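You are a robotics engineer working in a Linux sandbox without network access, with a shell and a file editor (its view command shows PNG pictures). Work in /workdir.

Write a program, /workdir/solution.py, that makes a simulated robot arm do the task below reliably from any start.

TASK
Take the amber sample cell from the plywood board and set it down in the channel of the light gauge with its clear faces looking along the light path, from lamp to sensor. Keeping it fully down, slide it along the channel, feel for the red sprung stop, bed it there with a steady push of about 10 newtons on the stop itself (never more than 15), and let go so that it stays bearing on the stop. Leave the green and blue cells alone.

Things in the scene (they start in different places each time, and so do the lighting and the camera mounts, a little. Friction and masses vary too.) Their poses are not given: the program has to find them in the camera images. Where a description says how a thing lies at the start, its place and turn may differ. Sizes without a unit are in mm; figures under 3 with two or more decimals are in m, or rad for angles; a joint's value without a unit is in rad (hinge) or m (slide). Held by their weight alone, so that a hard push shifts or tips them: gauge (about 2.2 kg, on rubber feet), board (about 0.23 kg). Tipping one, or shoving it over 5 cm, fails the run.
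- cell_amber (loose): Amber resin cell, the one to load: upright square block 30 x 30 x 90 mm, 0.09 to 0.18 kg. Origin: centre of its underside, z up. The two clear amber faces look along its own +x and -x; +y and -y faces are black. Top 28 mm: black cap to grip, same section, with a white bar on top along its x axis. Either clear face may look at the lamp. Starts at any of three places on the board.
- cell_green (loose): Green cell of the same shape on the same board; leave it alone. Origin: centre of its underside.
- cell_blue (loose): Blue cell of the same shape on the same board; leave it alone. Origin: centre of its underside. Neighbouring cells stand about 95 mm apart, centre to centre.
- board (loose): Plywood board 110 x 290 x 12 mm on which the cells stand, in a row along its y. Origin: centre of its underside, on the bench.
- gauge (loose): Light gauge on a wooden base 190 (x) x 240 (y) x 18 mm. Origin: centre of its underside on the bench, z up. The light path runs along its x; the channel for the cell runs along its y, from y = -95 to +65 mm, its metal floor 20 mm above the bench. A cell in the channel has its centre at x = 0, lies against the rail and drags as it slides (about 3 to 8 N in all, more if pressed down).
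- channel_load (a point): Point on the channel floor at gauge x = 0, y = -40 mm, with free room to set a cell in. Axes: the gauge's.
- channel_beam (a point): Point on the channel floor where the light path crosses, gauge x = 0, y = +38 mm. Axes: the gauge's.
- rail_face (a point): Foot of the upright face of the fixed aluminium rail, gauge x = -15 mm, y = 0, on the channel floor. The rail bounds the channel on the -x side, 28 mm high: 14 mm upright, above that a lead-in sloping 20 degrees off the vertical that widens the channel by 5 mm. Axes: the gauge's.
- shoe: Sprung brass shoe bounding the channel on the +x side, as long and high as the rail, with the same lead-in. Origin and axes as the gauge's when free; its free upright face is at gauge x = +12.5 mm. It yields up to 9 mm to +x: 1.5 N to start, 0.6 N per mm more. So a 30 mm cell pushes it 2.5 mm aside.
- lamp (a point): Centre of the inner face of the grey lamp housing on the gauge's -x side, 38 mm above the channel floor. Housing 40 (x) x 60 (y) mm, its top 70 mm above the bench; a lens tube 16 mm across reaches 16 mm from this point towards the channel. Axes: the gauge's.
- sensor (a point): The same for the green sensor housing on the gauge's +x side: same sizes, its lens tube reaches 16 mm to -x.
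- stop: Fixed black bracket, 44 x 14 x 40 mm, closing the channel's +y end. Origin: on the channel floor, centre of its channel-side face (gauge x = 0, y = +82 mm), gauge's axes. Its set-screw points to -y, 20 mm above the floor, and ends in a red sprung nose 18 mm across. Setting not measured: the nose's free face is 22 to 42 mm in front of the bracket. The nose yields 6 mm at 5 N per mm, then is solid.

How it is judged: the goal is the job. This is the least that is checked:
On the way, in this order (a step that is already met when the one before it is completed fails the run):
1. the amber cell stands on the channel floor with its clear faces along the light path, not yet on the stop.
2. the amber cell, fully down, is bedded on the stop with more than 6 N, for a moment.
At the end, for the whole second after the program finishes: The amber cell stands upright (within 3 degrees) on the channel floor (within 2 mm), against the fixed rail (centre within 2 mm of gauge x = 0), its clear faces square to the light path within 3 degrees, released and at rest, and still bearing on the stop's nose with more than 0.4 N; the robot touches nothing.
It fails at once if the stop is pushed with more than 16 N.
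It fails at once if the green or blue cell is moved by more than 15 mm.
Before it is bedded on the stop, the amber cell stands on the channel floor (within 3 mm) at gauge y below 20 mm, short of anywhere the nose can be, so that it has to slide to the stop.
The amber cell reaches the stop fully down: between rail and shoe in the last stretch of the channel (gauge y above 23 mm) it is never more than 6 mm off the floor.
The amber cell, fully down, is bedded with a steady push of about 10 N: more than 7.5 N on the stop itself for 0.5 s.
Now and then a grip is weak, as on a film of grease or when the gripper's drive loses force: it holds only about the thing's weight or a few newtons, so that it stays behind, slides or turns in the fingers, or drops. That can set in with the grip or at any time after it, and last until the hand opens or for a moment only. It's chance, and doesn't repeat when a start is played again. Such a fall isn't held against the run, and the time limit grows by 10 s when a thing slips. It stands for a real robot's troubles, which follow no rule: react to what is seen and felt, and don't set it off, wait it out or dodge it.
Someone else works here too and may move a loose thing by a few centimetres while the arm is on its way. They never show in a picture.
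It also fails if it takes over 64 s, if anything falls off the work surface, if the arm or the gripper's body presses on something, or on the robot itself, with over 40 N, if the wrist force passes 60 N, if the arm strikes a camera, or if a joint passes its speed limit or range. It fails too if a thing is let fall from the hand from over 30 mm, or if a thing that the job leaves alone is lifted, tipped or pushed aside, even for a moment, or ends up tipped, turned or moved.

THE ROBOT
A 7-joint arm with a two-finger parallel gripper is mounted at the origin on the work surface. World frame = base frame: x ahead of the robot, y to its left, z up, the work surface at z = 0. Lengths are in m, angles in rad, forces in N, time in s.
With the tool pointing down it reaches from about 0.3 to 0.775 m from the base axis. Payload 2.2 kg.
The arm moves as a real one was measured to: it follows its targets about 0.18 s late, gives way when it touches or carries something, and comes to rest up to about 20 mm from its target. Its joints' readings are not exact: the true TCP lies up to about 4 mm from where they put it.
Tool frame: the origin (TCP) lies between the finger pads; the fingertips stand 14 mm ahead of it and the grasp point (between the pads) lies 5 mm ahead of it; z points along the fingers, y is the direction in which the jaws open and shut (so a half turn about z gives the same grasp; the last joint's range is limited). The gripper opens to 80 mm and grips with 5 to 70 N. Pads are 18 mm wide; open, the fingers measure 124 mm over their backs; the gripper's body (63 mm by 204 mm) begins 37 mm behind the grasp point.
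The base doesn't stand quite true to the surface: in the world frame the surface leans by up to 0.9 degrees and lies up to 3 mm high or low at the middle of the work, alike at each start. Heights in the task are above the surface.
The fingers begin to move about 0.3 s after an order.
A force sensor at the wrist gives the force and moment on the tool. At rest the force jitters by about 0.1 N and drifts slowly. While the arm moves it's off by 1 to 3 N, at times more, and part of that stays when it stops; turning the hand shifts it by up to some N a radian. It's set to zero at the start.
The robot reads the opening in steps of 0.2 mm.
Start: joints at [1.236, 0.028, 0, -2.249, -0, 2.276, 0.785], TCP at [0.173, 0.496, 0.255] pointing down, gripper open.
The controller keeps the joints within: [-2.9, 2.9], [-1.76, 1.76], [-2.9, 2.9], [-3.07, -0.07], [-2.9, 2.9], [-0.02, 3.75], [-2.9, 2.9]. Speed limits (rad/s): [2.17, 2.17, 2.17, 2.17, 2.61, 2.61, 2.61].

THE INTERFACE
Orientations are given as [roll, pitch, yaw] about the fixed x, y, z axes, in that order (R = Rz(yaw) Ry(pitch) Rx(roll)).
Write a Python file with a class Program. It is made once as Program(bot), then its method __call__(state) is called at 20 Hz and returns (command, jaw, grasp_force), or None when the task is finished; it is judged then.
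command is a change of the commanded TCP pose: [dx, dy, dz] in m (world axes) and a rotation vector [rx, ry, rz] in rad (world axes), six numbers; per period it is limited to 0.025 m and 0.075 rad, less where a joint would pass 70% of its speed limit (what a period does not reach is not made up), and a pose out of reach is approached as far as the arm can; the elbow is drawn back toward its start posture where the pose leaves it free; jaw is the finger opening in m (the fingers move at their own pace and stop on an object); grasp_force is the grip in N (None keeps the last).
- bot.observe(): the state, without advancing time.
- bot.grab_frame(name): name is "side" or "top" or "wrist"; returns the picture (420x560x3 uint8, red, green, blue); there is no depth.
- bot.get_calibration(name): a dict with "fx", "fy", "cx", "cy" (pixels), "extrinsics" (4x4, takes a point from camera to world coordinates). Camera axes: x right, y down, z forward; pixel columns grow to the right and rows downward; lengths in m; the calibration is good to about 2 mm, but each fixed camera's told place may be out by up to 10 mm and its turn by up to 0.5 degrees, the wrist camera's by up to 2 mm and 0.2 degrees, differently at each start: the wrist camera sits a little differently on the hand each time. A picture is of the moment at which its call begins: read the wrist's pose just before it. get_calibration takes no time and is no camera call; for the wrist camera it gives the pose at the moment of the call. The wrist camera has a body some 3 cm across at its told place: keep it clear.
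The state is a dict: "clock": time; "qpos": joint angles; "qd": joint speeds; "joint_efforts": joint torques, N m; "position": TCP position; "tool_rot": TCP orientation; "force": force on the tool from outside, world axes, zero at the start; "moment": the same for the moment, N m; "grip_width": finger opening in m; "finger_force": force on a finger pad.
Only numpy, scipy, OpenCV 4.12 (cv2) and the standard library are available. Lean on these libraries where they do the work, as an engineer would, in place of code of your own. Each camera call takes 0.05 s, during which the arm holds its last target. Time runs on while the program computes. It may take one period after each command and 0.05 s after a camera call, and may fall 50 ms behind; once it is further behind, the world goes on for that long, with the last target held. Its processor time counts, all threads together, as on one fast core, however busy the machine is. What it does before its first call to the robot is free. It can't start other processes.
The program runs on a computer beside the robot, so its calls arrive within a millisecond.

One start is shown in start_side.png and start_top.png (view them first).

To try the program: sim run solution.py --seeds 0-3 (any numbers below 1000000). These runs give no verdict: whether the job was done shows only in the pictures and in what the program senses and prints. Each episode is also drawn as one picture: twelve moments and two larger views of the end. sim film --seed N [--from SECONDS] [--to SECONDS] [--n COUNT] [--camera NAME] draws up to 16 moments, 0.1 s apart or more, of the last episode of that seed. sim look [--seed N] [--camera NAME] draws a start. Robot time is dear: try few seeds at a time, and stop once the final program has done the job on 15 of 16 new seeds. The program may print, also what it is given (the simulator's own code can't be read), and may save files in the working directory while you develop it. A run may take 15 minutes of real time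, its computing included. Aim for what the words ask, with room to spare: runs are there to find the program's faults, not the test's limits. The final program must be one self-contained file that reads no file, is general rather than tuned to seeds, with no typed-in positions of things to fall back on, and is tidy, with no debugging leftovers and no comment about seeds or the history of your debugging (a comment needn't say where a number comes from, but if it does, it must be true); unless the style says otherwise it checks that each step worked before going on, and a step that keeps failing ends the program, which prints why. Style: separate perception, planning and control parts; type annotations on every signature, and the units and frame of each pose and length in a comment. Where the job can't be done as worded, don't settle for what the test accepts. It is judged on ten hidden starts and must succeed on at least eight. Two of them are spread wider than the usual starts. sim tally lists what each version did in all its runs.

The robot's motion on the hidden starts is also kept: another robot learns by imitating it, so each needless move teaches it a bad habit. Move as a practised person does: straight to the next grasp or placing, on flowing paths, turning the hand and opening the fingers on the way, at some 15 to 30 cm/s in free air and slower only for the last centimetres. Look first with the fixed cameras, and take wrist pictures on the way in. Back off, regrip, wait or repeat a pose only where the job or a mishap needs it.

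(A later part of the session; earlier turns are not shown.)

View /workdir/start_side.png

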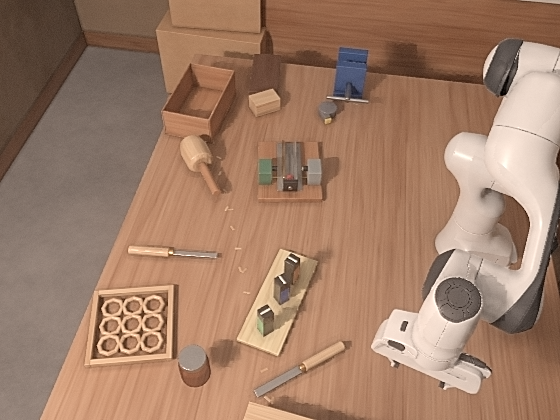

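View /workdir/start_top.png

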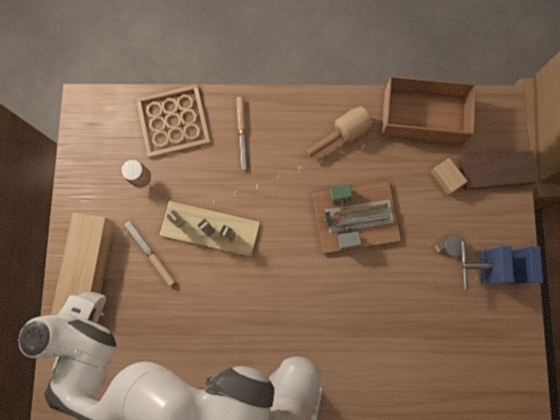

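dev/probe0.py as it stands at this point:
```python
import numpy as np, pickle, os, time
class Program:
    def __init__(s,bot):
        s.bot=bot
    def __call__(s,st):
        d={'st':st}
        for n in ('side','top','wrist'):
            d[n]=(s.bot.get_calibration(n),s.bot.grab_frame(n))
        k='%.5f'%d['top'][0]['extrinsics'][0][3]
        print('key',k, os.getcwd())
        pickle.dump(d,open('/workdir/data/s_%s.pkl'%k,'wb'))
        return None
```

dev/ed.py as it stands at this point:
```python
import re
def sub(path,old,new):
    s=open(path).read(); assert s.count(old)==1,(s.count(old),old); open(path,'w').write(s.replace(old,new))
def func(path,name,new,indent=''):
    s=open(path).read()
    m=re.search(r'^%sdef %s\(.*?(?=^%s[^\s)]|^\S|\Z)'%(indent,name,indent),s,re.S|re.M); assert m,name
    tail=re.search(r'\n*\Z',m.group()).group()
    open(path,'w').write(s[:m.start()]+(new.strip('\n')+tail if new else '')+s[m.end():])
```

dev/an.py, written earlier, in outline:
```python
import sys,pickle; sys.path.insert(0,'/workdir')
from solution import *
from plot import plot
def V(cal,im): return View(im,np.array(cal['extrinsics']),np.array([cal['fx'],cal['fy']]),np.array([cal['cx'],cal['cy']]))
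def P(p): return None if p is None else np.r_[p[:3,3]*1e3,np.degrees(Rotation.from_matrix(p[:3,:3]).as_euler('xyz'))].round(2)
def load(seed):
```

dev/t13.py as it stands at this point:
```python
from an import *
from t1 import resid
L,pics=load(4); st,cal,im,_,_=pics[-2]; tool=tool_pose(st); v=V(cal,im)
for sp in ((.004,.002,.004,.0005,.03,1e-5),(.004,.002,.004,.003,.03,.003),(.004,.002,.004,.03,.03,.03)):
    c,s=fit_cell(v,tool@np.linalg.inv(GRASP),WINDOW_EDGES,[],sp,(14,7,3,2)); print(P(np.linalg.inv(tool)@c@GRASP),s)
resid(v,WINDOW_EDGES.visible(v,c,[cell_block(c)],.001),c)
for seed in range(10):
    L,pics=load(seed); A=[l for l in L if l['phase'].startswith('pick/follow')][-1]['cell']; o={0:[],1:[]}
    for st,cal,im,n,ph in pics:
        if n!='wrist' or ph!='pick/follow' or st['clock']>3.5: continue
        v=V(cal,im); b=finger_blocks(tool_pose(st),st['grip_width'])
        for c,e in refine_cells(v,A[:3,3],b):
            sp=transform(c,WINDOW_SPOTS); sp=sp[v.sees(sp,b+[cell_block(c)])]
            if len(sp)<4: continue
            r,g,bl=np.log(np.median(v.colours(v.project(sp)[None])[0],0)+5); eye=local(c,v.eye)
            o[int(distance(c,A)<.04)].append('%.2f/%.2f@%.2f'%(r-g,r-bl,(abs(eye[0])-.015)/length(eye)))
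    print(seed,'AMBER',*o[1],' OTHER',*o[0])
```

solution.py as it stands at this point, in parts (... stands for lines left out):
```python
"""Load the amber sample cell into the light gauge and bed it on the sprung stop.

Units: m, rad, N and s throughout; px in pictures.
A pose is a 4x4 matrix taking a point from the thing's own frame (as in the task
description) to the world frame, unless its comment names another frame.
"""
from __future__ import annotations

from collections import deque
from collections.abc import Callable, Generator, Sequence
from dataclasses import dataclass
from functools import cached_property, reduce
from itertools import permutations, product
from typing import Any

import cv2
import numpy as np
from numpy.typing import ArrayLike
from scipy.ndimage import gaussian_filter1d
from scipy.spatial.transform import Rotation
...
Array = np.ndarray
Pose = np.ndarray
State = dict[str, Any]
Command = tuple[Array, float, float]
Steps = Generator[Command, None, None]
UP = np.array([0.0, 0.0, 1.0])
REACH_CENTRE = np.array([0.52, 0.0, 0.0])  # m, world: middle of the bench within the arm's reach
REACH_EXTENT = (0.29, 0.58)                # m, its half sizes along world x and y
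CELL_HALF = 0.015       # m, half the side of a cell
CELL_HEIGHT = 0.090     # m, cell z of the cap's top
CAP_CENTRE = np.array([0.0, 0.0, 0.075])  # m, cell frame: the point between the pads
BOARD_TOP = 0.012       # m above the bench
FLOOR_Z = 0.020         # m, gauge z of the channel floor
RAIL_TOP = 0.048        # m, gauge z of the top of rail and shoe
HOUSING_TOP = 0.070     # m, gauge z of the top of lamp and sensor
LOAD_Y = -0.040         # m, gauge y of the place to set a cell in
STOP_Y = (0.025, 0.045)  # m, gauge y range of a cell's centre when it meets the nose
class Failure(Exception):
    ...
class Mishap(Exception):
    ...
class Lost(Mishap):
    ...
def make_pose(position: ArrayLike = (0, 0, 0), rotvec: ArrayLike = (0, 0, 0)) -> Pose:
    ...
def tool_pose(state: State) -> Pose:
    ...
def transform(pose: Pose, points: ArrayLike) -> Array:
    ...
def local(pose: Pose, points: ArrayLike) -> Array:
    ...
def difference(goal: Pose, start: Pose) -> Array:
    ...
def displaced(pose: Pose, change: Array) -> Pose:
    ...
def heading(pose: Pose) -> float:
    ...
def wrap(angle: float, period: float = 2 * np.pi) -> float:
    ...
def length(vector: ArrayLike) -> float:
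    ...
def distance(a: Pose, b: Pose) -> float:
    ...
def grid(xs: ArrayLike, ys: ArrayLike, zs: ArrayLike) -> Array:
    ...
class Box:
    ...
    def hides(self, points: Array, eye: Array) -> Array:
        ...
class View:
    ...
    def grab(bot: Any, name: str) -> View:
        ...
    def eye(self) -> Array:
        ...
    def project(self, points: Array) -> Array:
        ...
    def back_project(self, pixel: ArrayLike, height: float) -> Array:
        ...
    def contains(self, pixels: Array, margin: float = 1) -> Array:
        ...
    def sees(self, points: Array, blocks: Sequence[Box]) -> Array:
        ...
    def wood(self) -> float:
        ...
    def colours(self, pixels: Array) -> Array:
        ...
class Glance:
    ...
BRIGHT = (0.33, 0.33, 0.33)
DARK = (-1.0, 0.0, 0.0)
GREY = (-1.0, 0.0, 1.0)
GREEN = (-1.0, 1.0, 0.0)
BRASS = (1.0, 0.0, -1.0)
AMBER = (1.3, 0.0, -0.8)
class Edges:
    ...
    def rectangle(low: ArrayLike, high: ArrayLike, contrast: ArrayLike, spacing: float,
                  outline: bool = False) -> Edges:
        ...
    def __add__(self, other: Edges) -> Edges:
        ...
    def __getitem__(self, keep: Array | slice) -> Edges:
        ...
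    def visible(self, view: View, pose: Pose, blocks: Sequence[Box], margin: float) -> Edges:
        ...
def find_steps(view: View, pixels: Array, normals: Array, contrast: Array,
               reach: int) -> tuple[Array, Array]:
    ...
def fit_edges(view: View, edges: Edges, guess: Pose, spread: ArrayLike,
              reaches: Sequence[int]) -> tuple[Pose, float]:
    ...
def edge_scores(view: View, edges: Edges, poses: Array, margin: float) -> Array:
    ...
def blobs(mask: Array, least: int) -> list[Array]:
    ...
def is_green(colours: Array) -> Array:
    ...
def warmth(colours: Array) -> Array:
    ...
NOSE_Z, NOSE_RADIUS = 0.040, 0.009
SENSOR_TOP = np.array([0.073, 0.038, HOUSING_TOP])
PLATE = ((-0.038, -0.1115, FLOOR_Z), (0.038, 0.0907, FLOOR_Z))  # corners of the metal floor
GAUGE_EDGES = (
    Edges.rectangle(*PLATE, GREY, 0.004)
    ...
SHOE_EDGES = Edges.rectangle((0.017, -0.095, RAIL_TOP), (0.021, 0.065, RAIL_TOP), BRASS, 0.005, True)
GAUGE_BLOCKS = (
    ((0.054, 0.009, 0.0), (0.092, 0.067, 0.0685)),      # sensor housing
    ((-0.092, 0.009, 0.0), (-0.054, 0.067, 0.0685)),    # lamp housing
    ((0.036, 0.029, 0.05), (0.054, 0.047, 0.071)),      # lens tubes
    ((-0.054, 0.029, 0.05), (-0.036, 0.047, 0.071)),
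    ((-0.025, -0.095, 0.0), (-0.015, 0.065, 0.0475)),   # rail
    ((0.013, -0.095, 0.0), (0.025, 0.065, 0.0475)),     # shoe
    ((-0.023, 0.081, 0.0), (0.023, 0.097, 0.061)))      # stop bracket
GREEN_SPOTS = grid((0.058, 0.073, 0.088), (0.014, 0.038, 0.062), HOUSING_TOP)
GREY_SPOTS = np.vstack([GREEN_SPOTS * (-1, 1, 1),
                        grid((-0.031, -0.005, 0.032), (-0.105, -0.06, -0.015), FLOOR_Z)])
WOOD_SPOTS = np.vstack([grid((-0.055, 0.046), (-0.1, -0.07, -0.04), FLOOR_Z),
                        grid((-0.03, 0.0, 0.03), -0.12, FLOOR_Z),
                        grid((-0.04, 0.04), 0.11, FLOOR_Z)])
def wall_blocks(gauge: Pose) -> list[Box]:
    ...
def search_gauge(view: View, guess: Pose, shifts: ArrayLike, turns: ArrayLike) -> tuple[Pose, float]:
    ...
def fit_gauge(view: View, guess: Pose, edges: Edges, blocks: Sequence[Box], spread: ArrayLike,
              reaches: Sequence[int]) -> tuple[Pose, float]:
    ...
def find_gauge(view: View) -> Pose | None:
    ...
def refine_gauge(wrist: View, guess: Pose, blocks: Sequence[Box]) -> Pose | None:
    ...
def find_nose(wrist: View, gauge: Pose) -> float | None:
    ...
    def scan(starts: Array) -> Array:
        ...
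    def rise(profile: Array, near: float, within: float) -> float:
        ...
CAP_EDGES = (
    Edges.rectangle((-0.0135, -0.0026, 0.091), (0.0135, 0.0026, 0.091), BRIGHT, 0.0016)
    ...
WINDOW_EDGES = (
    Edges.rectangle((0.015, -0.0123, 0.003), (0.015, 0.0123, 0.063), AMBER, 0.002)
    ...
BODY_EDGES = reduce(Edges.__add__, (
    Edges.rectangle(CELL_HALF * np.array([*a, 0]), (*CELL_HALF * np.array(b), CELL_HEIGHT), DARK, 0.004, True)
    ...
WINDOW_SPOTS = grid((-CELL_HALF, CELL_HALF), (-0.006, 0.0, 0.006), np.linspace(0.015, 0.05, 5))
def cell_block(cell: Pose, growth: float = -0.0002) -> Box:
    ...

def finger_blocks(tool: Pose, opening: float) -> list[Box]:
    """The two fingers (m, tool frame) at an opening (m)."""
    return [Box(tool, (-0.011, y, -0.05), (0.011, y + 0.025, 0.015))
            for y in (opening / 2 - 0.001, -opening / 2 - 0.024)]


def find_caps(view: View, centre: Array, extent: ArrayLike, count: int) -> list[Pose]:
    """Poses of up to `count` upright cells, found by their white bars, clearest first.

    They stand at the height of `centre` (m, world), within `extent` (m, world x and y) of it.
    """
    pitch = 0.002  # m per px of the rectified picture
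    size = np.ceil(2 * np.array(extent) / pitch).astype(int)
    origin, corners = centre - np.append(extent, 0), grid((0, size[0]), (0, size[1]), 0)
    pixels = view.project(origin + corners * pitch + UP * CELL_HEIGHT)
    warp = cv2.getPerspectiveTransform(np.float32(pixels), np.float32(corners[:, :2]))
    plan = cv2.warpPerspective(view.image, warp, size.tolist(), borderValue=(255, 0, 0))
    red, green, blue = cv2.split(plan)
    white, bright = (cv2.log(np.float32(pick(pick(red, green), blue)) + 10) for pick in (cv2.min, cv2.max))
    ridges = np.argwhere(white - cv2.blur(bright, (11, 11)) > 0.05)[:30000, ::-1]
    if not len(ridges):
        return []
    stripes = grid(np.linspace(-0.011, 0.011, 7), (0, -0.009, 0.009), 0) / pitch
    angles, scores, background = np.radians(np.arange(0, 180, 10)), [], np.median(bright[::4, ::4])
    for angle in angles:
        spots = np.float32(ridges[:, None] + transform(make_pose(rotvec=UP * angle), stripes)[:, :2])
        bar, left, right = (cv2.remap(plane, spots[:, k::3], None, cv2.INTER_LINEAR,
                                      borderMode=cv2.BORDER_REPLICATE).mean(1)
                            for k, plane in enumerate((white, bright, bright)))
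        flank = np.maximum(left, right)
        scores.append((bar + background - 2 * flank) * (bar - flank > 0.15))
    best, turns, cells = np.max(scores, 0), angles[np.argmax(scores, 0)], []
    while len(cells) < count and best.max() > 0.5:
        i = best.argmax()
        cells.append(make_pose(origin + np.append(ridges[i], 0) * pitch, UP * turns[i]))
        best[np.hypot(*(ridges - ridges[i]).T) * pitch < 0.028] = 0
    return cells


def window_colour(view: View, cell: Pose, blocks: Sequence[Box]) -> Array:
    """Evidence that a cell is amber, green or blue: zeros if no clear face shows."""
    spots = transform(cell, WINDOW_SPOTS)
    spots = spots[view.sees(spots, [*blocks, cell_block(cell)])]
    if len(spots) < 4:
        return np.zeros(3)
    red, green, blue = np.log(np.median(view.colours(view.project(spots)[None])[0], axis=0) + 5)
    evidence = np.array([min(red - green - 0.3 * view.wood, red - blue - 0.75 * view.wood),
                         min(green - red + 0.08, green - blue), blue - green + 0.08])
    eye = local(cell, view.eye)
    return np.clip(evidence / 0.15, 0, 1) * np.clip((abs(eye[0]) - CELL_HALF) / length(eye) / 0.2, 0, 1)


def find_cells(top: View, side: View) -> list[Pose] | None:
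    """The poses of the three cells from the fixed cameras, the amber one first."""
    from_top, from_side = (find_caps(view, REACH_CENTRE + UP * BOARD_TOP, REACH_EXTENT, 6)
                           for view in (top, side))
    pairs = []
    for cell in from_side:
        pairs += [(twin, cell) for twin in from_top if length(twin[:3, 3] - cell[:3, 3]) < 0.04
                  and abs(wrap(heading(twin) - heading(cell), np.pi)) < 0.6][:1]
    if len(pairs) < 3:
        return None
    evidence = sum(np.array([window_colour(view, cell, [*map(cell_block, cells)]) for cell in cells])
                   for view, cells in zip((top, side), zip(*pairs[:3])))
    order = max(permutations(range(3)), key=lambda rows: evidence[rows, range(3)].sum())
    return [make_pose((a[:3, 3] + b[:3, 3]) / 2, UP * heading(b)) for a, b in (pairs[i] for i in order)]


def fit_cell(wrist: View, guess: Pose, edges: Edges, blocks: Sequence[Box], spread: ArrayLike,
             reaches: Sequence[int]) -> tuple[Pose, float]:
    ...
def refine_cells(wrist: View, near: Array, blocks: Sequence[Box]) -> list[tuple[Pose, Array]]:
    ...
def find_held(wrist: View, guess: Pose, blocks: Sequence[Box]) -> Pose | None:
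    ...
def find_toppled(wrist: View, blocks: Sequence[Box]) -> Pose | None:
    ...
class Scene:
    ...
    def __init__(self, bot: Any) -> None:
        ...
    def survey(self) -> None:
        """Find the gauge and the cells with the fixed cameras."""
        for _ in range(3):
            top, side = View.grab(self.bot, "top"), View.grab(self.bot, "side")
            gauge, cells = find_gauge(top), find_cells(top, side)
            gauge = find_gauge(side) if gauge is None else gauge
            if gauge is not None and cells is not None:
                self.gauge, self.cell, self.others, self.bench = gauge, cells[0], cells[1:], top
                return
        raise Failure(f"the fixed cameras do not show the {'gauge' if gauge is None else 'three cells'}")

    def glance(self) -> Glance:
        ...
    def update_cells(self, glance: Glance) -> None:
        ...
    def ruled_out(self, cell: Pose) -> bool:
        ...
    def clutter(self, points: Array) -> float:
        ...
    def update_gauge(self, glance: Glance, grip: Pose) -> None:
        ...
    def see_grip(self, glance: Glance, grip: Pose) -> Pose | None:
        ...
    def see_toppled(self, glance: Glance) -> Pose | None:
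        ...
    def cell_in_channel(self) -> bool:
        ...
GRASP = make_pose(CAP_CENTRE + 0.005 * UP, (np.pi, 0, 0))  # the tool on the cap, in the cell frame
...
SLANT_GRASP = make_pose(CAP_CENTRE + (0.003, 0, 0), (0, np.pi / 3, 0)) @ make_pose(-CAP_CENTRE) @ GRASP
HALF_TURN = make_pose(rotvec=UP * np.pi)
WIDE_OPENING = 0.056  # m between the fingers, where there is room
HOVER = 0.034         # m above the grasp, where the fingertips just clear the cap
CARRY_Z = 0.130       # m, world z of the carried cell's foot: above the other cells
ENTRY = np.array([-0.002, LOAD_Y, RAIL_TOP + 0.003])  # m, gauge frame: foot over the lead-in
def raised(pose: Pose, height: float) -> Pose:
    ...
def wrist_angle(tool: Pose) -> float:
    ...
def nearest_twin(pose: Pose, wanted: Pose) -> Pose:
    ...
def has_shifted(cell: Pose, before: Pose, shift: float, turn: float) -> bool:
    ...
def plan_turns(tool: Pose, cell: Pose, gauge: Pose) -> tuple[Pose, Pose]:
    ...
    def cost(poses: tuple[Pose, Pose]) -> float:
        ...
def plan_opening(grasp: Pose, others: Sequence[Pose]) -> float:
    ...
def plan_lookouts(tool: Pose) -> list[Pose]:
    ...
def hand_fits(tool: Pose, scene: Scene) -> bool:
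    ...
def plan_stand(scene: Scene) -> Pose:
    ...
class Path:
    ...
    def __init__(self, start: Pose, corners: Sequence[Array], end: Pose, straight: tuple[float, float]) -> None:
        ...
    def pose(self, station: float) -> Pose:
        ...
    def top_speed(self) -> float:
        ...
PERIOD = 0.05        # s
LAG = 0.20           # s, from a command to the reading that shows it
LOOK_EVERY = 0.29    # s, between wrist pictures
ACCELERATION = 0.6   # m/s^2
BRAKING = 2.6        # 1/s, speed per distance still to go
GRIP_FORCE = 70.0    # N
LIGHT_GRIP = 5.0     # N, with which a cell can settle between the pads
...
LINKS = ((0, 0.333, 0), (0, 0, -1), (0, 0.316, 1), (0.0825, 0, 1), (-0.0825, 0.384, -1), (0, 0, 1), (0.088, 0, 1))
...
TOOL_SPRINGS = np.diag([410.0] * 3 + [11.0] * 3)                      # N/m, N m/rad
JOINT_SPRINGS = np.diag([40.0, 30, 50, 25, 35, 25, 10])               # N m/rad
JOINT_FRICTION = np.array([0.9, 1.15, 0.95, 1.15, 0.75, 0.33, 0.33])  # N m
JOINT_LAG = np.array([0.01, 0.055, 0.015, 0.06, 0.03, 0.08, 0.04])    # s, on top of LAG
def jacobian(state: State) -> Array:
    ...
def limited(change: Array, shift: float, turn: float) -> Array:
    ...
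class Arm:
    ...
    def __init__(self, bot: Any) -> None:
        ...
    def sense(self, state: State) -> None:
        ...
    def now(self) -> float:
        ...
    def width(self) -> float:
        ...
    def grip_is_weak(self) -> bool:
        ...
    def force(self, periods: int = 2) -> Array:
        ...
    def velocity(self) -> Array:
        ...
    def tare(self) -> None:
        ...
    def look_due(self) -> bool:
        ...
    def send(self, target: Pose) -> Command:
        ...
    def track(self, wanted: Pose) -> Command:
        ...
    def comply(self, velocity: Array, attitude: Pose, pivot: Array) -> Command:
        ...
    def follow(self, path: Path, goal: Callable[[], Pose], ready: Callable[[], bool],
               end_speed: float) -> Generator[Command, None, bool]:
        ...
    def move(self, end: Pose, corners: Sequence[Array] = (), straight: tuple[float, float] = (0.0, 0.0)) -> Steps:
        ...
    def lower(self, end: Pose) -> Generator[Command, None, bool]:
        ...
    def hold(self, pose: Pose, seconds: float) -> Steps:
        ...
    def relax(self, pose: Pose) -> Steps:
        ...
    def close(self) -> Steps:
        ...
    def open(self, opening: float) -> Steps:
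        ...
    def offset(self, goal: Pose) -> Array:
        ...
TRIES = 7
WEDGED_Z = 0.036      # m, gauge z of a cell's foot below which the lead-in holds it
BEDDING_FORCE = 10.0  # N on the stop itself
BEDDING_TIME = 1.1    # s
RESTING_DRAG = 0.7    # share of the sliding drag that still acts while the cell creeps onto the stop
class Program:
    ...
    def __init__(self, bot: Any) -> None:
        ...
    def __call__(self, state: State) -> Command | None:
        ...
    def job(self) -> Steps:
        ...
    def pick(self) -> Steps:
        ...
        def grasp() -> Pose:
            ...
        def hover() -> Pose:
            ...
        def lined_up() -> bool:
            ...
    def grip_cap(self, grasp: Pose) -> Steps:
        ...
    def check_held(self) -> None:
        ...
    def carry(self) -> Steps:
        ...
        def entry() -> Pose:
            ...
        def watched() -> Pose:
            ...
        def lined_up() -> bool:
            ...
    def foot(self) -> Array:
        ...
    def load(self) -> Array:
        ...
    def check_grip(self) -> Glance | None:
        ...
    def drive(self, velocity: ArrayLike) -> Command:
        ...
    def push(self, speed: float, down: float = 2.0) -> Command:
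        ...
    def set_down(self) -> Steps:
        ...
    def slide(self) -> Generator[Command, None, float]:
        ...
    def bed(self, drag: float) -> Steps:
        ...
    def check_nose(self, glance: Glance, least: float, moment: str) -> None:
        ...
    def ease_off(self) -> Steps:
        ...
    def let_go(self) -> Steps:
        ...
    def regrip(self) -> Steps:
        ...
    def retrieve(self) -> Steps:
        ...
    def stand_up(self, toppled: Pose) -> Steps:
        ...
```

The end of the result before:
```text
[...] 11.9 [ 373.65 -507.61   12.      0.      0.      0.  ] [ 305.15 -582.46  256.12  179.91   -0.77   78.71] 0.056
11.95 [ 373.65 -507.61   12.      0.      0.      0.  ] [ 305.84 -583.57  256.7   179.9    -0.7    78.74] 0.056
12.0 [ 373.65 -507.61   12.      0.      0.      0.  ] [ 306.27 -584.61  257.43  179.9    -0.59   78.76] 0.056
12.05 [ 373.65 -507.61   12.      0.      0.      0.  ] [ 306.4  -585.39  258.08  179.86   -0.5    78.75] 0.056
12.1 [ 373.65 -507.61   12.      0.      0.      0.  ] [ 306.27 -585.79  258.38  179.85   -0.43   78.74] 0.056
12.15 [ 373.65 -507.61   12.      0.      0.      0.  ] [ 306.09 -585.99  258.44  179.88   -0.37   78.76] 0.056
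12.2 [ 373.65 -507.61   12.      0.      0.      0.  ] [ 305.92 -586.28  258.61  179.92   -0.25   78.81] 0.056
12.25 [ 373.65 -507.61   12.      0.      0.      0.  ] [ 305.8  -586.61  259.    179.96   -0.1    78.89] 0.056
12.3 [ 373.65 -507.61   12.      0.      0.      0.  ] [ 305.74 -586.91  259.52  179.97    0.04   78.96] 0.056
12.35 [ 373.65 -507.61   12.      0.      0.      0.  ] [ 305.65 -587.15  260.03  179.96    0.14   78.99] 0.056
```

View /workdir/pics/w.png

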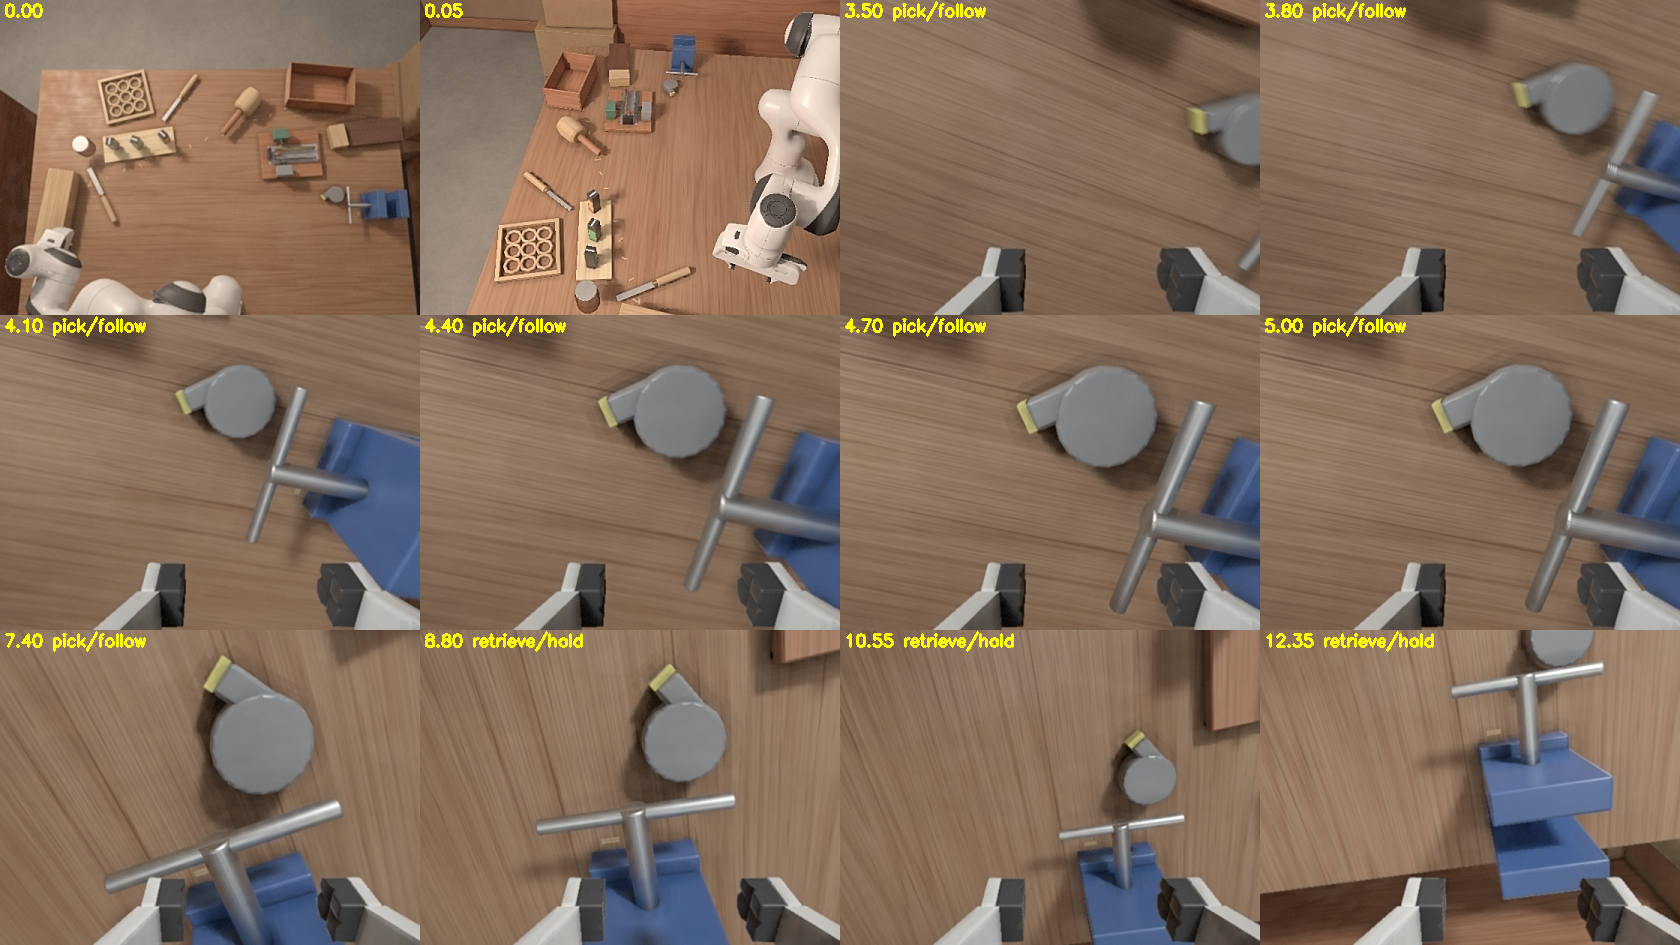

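```bash
cd /workdir; sim run dev/probe0.py --seeds 40-79 | grep -E '^ +key|^seed [0-9]+:' | awk '/^seed/{s=$2; sub(":","",s)} /key/{print s,$2}' | while read s k; do mv data/s_$k.pkl data/start_$s.pkl; done
cat > /tmp/e.py <<'E'
import sys; sys.path.insert(0,'dev')
from ed import *
p='parts/b_perc.py'
func(p,'find_caps','''
def find_caps(view: View, centre: Array, extent: ArrayLike, count: int) -> list[Pose]:
    """Poses of up to `count` upright cells, found as white bars between black flanks, clearest first.

    They stand at the height of `centre` (m, world), within `extent` (m, world x and y) of it.
    """
    pitch = 0.002  # m per px of the rectified picture
    size = np.ceil(2 * np.array(extent) / pitch).astype(int)
    origin, corners = centre - np.append(extent, 0), grid((0, size[0]), (0, size[1]), 0)
    pixels = view.project(origin + corners * pitch + UP * CELL_HEIGHT)
    warp = cv2.getPerspectiveTransform(np.float32(pixels), np.float32(corners[:, :2]))
    planes = cv2.split(cv2.warpPerspective(view.image, warp, size.tolist(), borderValue=(255, 0, 0)))
    white, bright = (cv2.log(np.float32(reduce(pick, planes)) + 10) for pick in (cv2.min, cv2.max))
    unblack = bright + 2 * (bright - white)  # rises with brightness and with saturation
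    ridges = np.argwhere(white - cv2.blur(bright, (11, 11)) > 0.05)[:30000, ::-1]
    if not len(ridges):
        return []

    def stripe(plane: Array, angle: float, offset: float) -> Array:
        """Mean along a short line at an angle (rad, world), `offset` (m) beside each ridge point."""
        line = transform(make_pose(rotvec=UP * angle), grid(np.linspace(-0.011, 0.011, 7), offset, 0))
        spots = np.float32(ridges[:, None] + line[:, :2] / pitch)
        return cv2.remap(plane, spots, None, cv2.INTER_LINEAR, borderMode=cv2.BORDER_REPLICATE).mean(1)

    angles, scores = np.radians(np.arange(0, 180, 10)), []
    background = np.median(unblack[planes[1] > 0][::16])
    for angle in angles:
        flank, tone = (np.maximum(stripe(plane, angle, -0.009), stripe(plane, angle, 0.009))
                       for plane in (bright, unblack))
        scores.append(np.clip(stripe(white, angle, 0.0) - flank, 0, None) * (background - tone))
    best, turns, cells = np.max(scores, 0), angles[np.argmax(scores, 0)], []
    while len(cells) < count and best.max() > 0.15:
        i = best.argmax()
        cells.append(make_pose(origin + np.append(ridges[i], 0) * pitch, UP * turns[i]))
        best[np.hypot(*(ridges - ridges[i]).T) * pitch < 0.028] = 0
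    return cells
''')
func(p,'find_cells','''
def in_a_row(cells: Sequence[Pose]) -> bool:
    """Whether three cells stand as they can on the board."""
    short, middle, long = sorted(distance(a, b) for a, b in combinations(cells, 2))
    return short > 0.035 and middle < 0.19 and 0.11 < long < 0.29 and short + middle < long + 0.06


def find_cells(top: View, side: View) -> list[Pose] | None:
    """The poses of the three cells from the fixed cameras, the amber one first."""
    from_top, from_side = (find_caps(view, REACH_CENTRE + UP * BOARD_TOP, REACH_EXTENT, 10)
                           for view in (top, side))
    pairs = [(twin, cell) for cell in from_side for twin in from_top
             if distance(twin, cell) < 0.045 and abs(wrap(heading(twin) - heading(cell), np.pi)) < 0.6]
    for trio in sorted(combinations(range(len(pairs)), 3), key=sum):
        tops, sides = zip(*(pairs[i] for i in trio))
        offsets = np.array(tops)[:, :3, 3] - np.array(sides)[:, :3, 3]
        if in_a_row(sides) and np.ptp(offsets, axis=0).max() < 0.015:
            evidence = sum(np.array([window_colour(view, cell, [*map(cell_block, cells)]) for cell in cells])
                           for view, cells in ((top, tops), (side, sides)))
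            order = max(permutations(range(3)), key=lambda rows: evidence[rows, range(3)].sum())
            return [make_pose(offsets[i] / 2) @ sides[i] for i in order]
    return None
''')
sub('parts/a_head.py','import permutations','import combinations, permutations')
E
python3 /tmp/e.py; cat parts/*.py > solution.py; cat > dev/t15.py <<'E'
from an import *
import solution as S,glob,re,inspect,time
src=inspect.getsource(S.find_caps).replace("        i = best.argmax()\n","        i = best.argmax(); SC[-1].append(best[i])\n").replace("    pitch = 0.002","    SC.append([]); pitch = 0.002"); S.SC=[]; exec('from __future__ import annotations\n'+src,S.__dict__)
wc=S.window_colour; ev=[]
def w2(*a): r=wc(*a); ev.append(r); return r
S.window_colour=w2; D={}
for f in glob.glob('data/start_*'): d=pickle.load(open(f,'rb')); D[int(re.findall(r'\d+',f)[0])]=V(*d['top']),V(*d['side'])
for s in (24,25,30,31,32,33,34,35): p=load(s)[1]; D[s]=V(*p[0][1:3]),V(*p[1][1:3])
R=[]
for s,(top,side) in sorted(D.items()):
    S.SC.clear(); ev.clear(); t=time.time(); c=S.find_cells(top,side); t=time.time()-t; g=find_gauge(top); g2=find_gauge(side)
    if c is None or g is None: print(s,'FAIL',c is None,g is None,S.SC); continue
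    e=np.array(ev).reshape(2,3,3).sum(0); m=sorted(max(e[r,range(3)].sum() for r in permutations(range(3)) if r[0]==k) for k in range(3))
    R.append([s,*(S.SC[0]+[0])[2:4],*(S.SC[1]+[0])[2:4],m[2]-m[1],search_gauge(top,g,[0.],[0.])[1],-1 if g2 is None else distance(g,g2),t])
R=np.array(R); print(len(R),'cols: seed top3 top4 side3 side4 idmargin gaugescore dside time'); print(R.min(0),R.max(0)); print(R[(R[:,1]<.3)|(R[:,1]<R[:,2])|(R[:,3]<1.3*R[:,4])|(R[:,5]<.4)|(R[:,6]<.85)])
W=[]
for f in glob.glob('data/run_*'):
    s=int(re.findall(r'\d+',f)[0]); L,p=load(s)
    if s==30: continue
    st,cal,im,_,_=[q for q in p if q[4]=='pick/follow'][-1]; l=min(L,key=lambda l:abs(l['st']['clock']-st['clock'])); S.SC.clear(); v=V(cal,im)
    c=S.find_caps(v,l['cell'][:3,3],(.2,.2),4); W.append(max([x for k,x in zip(c,S.SC[0]) if distance(k,l['cell'])<.005],default=0))
print(np.sort(W))
E
python3 dev/t15.py
```

```text
74 FAIL True False [[np.float32(0.58332986), np.float32(0.48291165), np.float32(0.45571062), np.float32(0.44649422), np.float32(0.26222968), np.float32(0.17664409)], [np.float32(0.65892076), np.float32(0.6566586), np.float32(0.5714662), np.float32(0.4690176), np.float32(0.4082615), np.float32(0.38832366), np.float32(0.26944903), np.float32(0.26705328)]]
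71 cols: seed top3 top4 side3 side4 idmargin gaugescore dside time
[0.   0.17 0.16 0.43 0.29 0.23 0.79 0.   0.02] [79.    0.74  0.62  1.28  0.82  2.81  1.    0.04  0.03]
[[ 3.    0.4   0.37  0.95  0.74  1.    1.    0.    0.02]
 [ 8.    0.65  0.5   0.64  0.52  0.71  1.    0.01  0.03]
 [ 9.    0.42  0.35  0.43  0.37  2.    0.97  0.03  0.02]
 [10.    0.34  0.31  0.44  0.44  1.76  0.97  0.02  0.02]
 [11.    0.55  0.38  0.44  0.42  1.69  0.97  0.02  0.02]
 [12.    0.6   0.56  0.81  0.79  1.33  0.97  0.01  0.02]
 [13.    0.39  0.3   0.84  0.65  1.57  1.    0.02  0.02]
 [15.    0.27  0.26  0.87  0.55  1.9   0.89  0.01  0.02]
 [18.    0.4   0.35  0.65  0.59  1.31  0.97  0.01  0.03]
 [19.    0.57  0.52  1.01  0.82  1.19  0.97  0.01  0.02]
 [21.    0.3   0.3   0.55  0.44  1.01  0.95  0.02  0.02]
 [22.    0.74  0.62  0.59  0.46  1.33  0.97  0.01  0.02]
 [30.    0.27  0.25  0.69  0.51  1.66  0.95  0.02  0.02]
 [31.    0.38  0.36  0.97  0.76  0.23  1.    0.02  0.03]
 [34.    0.19  0.17  0.5   0.42  1.48  0.92  0.01  0.02]
 [40.    0.31  0.27  0.61  0.58  0.7   0.95  0.02  0.02]
 [41.    0.26  0.22  0.66  0.52  1.96  0.95  0.03  0.02]
 [42.    0.28  0.26  1.    0.43  2.    0.95  0.01  0.03]
 [44.    0.4   0.3   0.57  0.49  0.86  0.95  0.01  0.02]
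 [49.    0.36  0.32  0.56  0.43  2.34  1.    0.01  0.02]
 [55.    0.4   0.3   0.51  0.48  1.88  1.    0.02  0.02]
 [57.    0.55  0.53  1.04  0.7   0.39  1.    0.02  0.03]
 [58.    0.17  0.16  0.89  0.63  1.99  0.95  0.01  0.02]
 [65.    0.49  0.43  0.89  0.82  0.48  1.    0.02  0.03]
 [66.    0.49  0.45  0.65  0.5   1.23  0.95  0.04  0.03]
 [67.    0.64  0.51  0.91  0.72  0.27  1.    0.02  0.02]
 [69.    0.27  0.26  0.56  0.35  1.02  0.95  0.02  0.02]
 [71.    0.23  0.18  0.44  0.42  2.03  0.79  0.01  0.02]
 [72.    0.24  0.22  0.97  0.69  2.1   0.89  0.01  0.02]
 [73.    0.54  0.51  0.7   0.55  1.69  0.95  0.01  0.02]
 [77.    0.59  0.59  0.94  0.55  0.31  0.97  0.01  0.03]]
[0.39 0.86 0.89 0.91 1.01 1.1  1.11 1.11 1.12 1.15 1.15 1.15 1.15 1.17 1.18 1.18 1.22 1.23 1.27 1.27 1.28 1.29 1.34 1.35 1.37 1.38 1.41 1.42 1.59 1.64 1.73]
```

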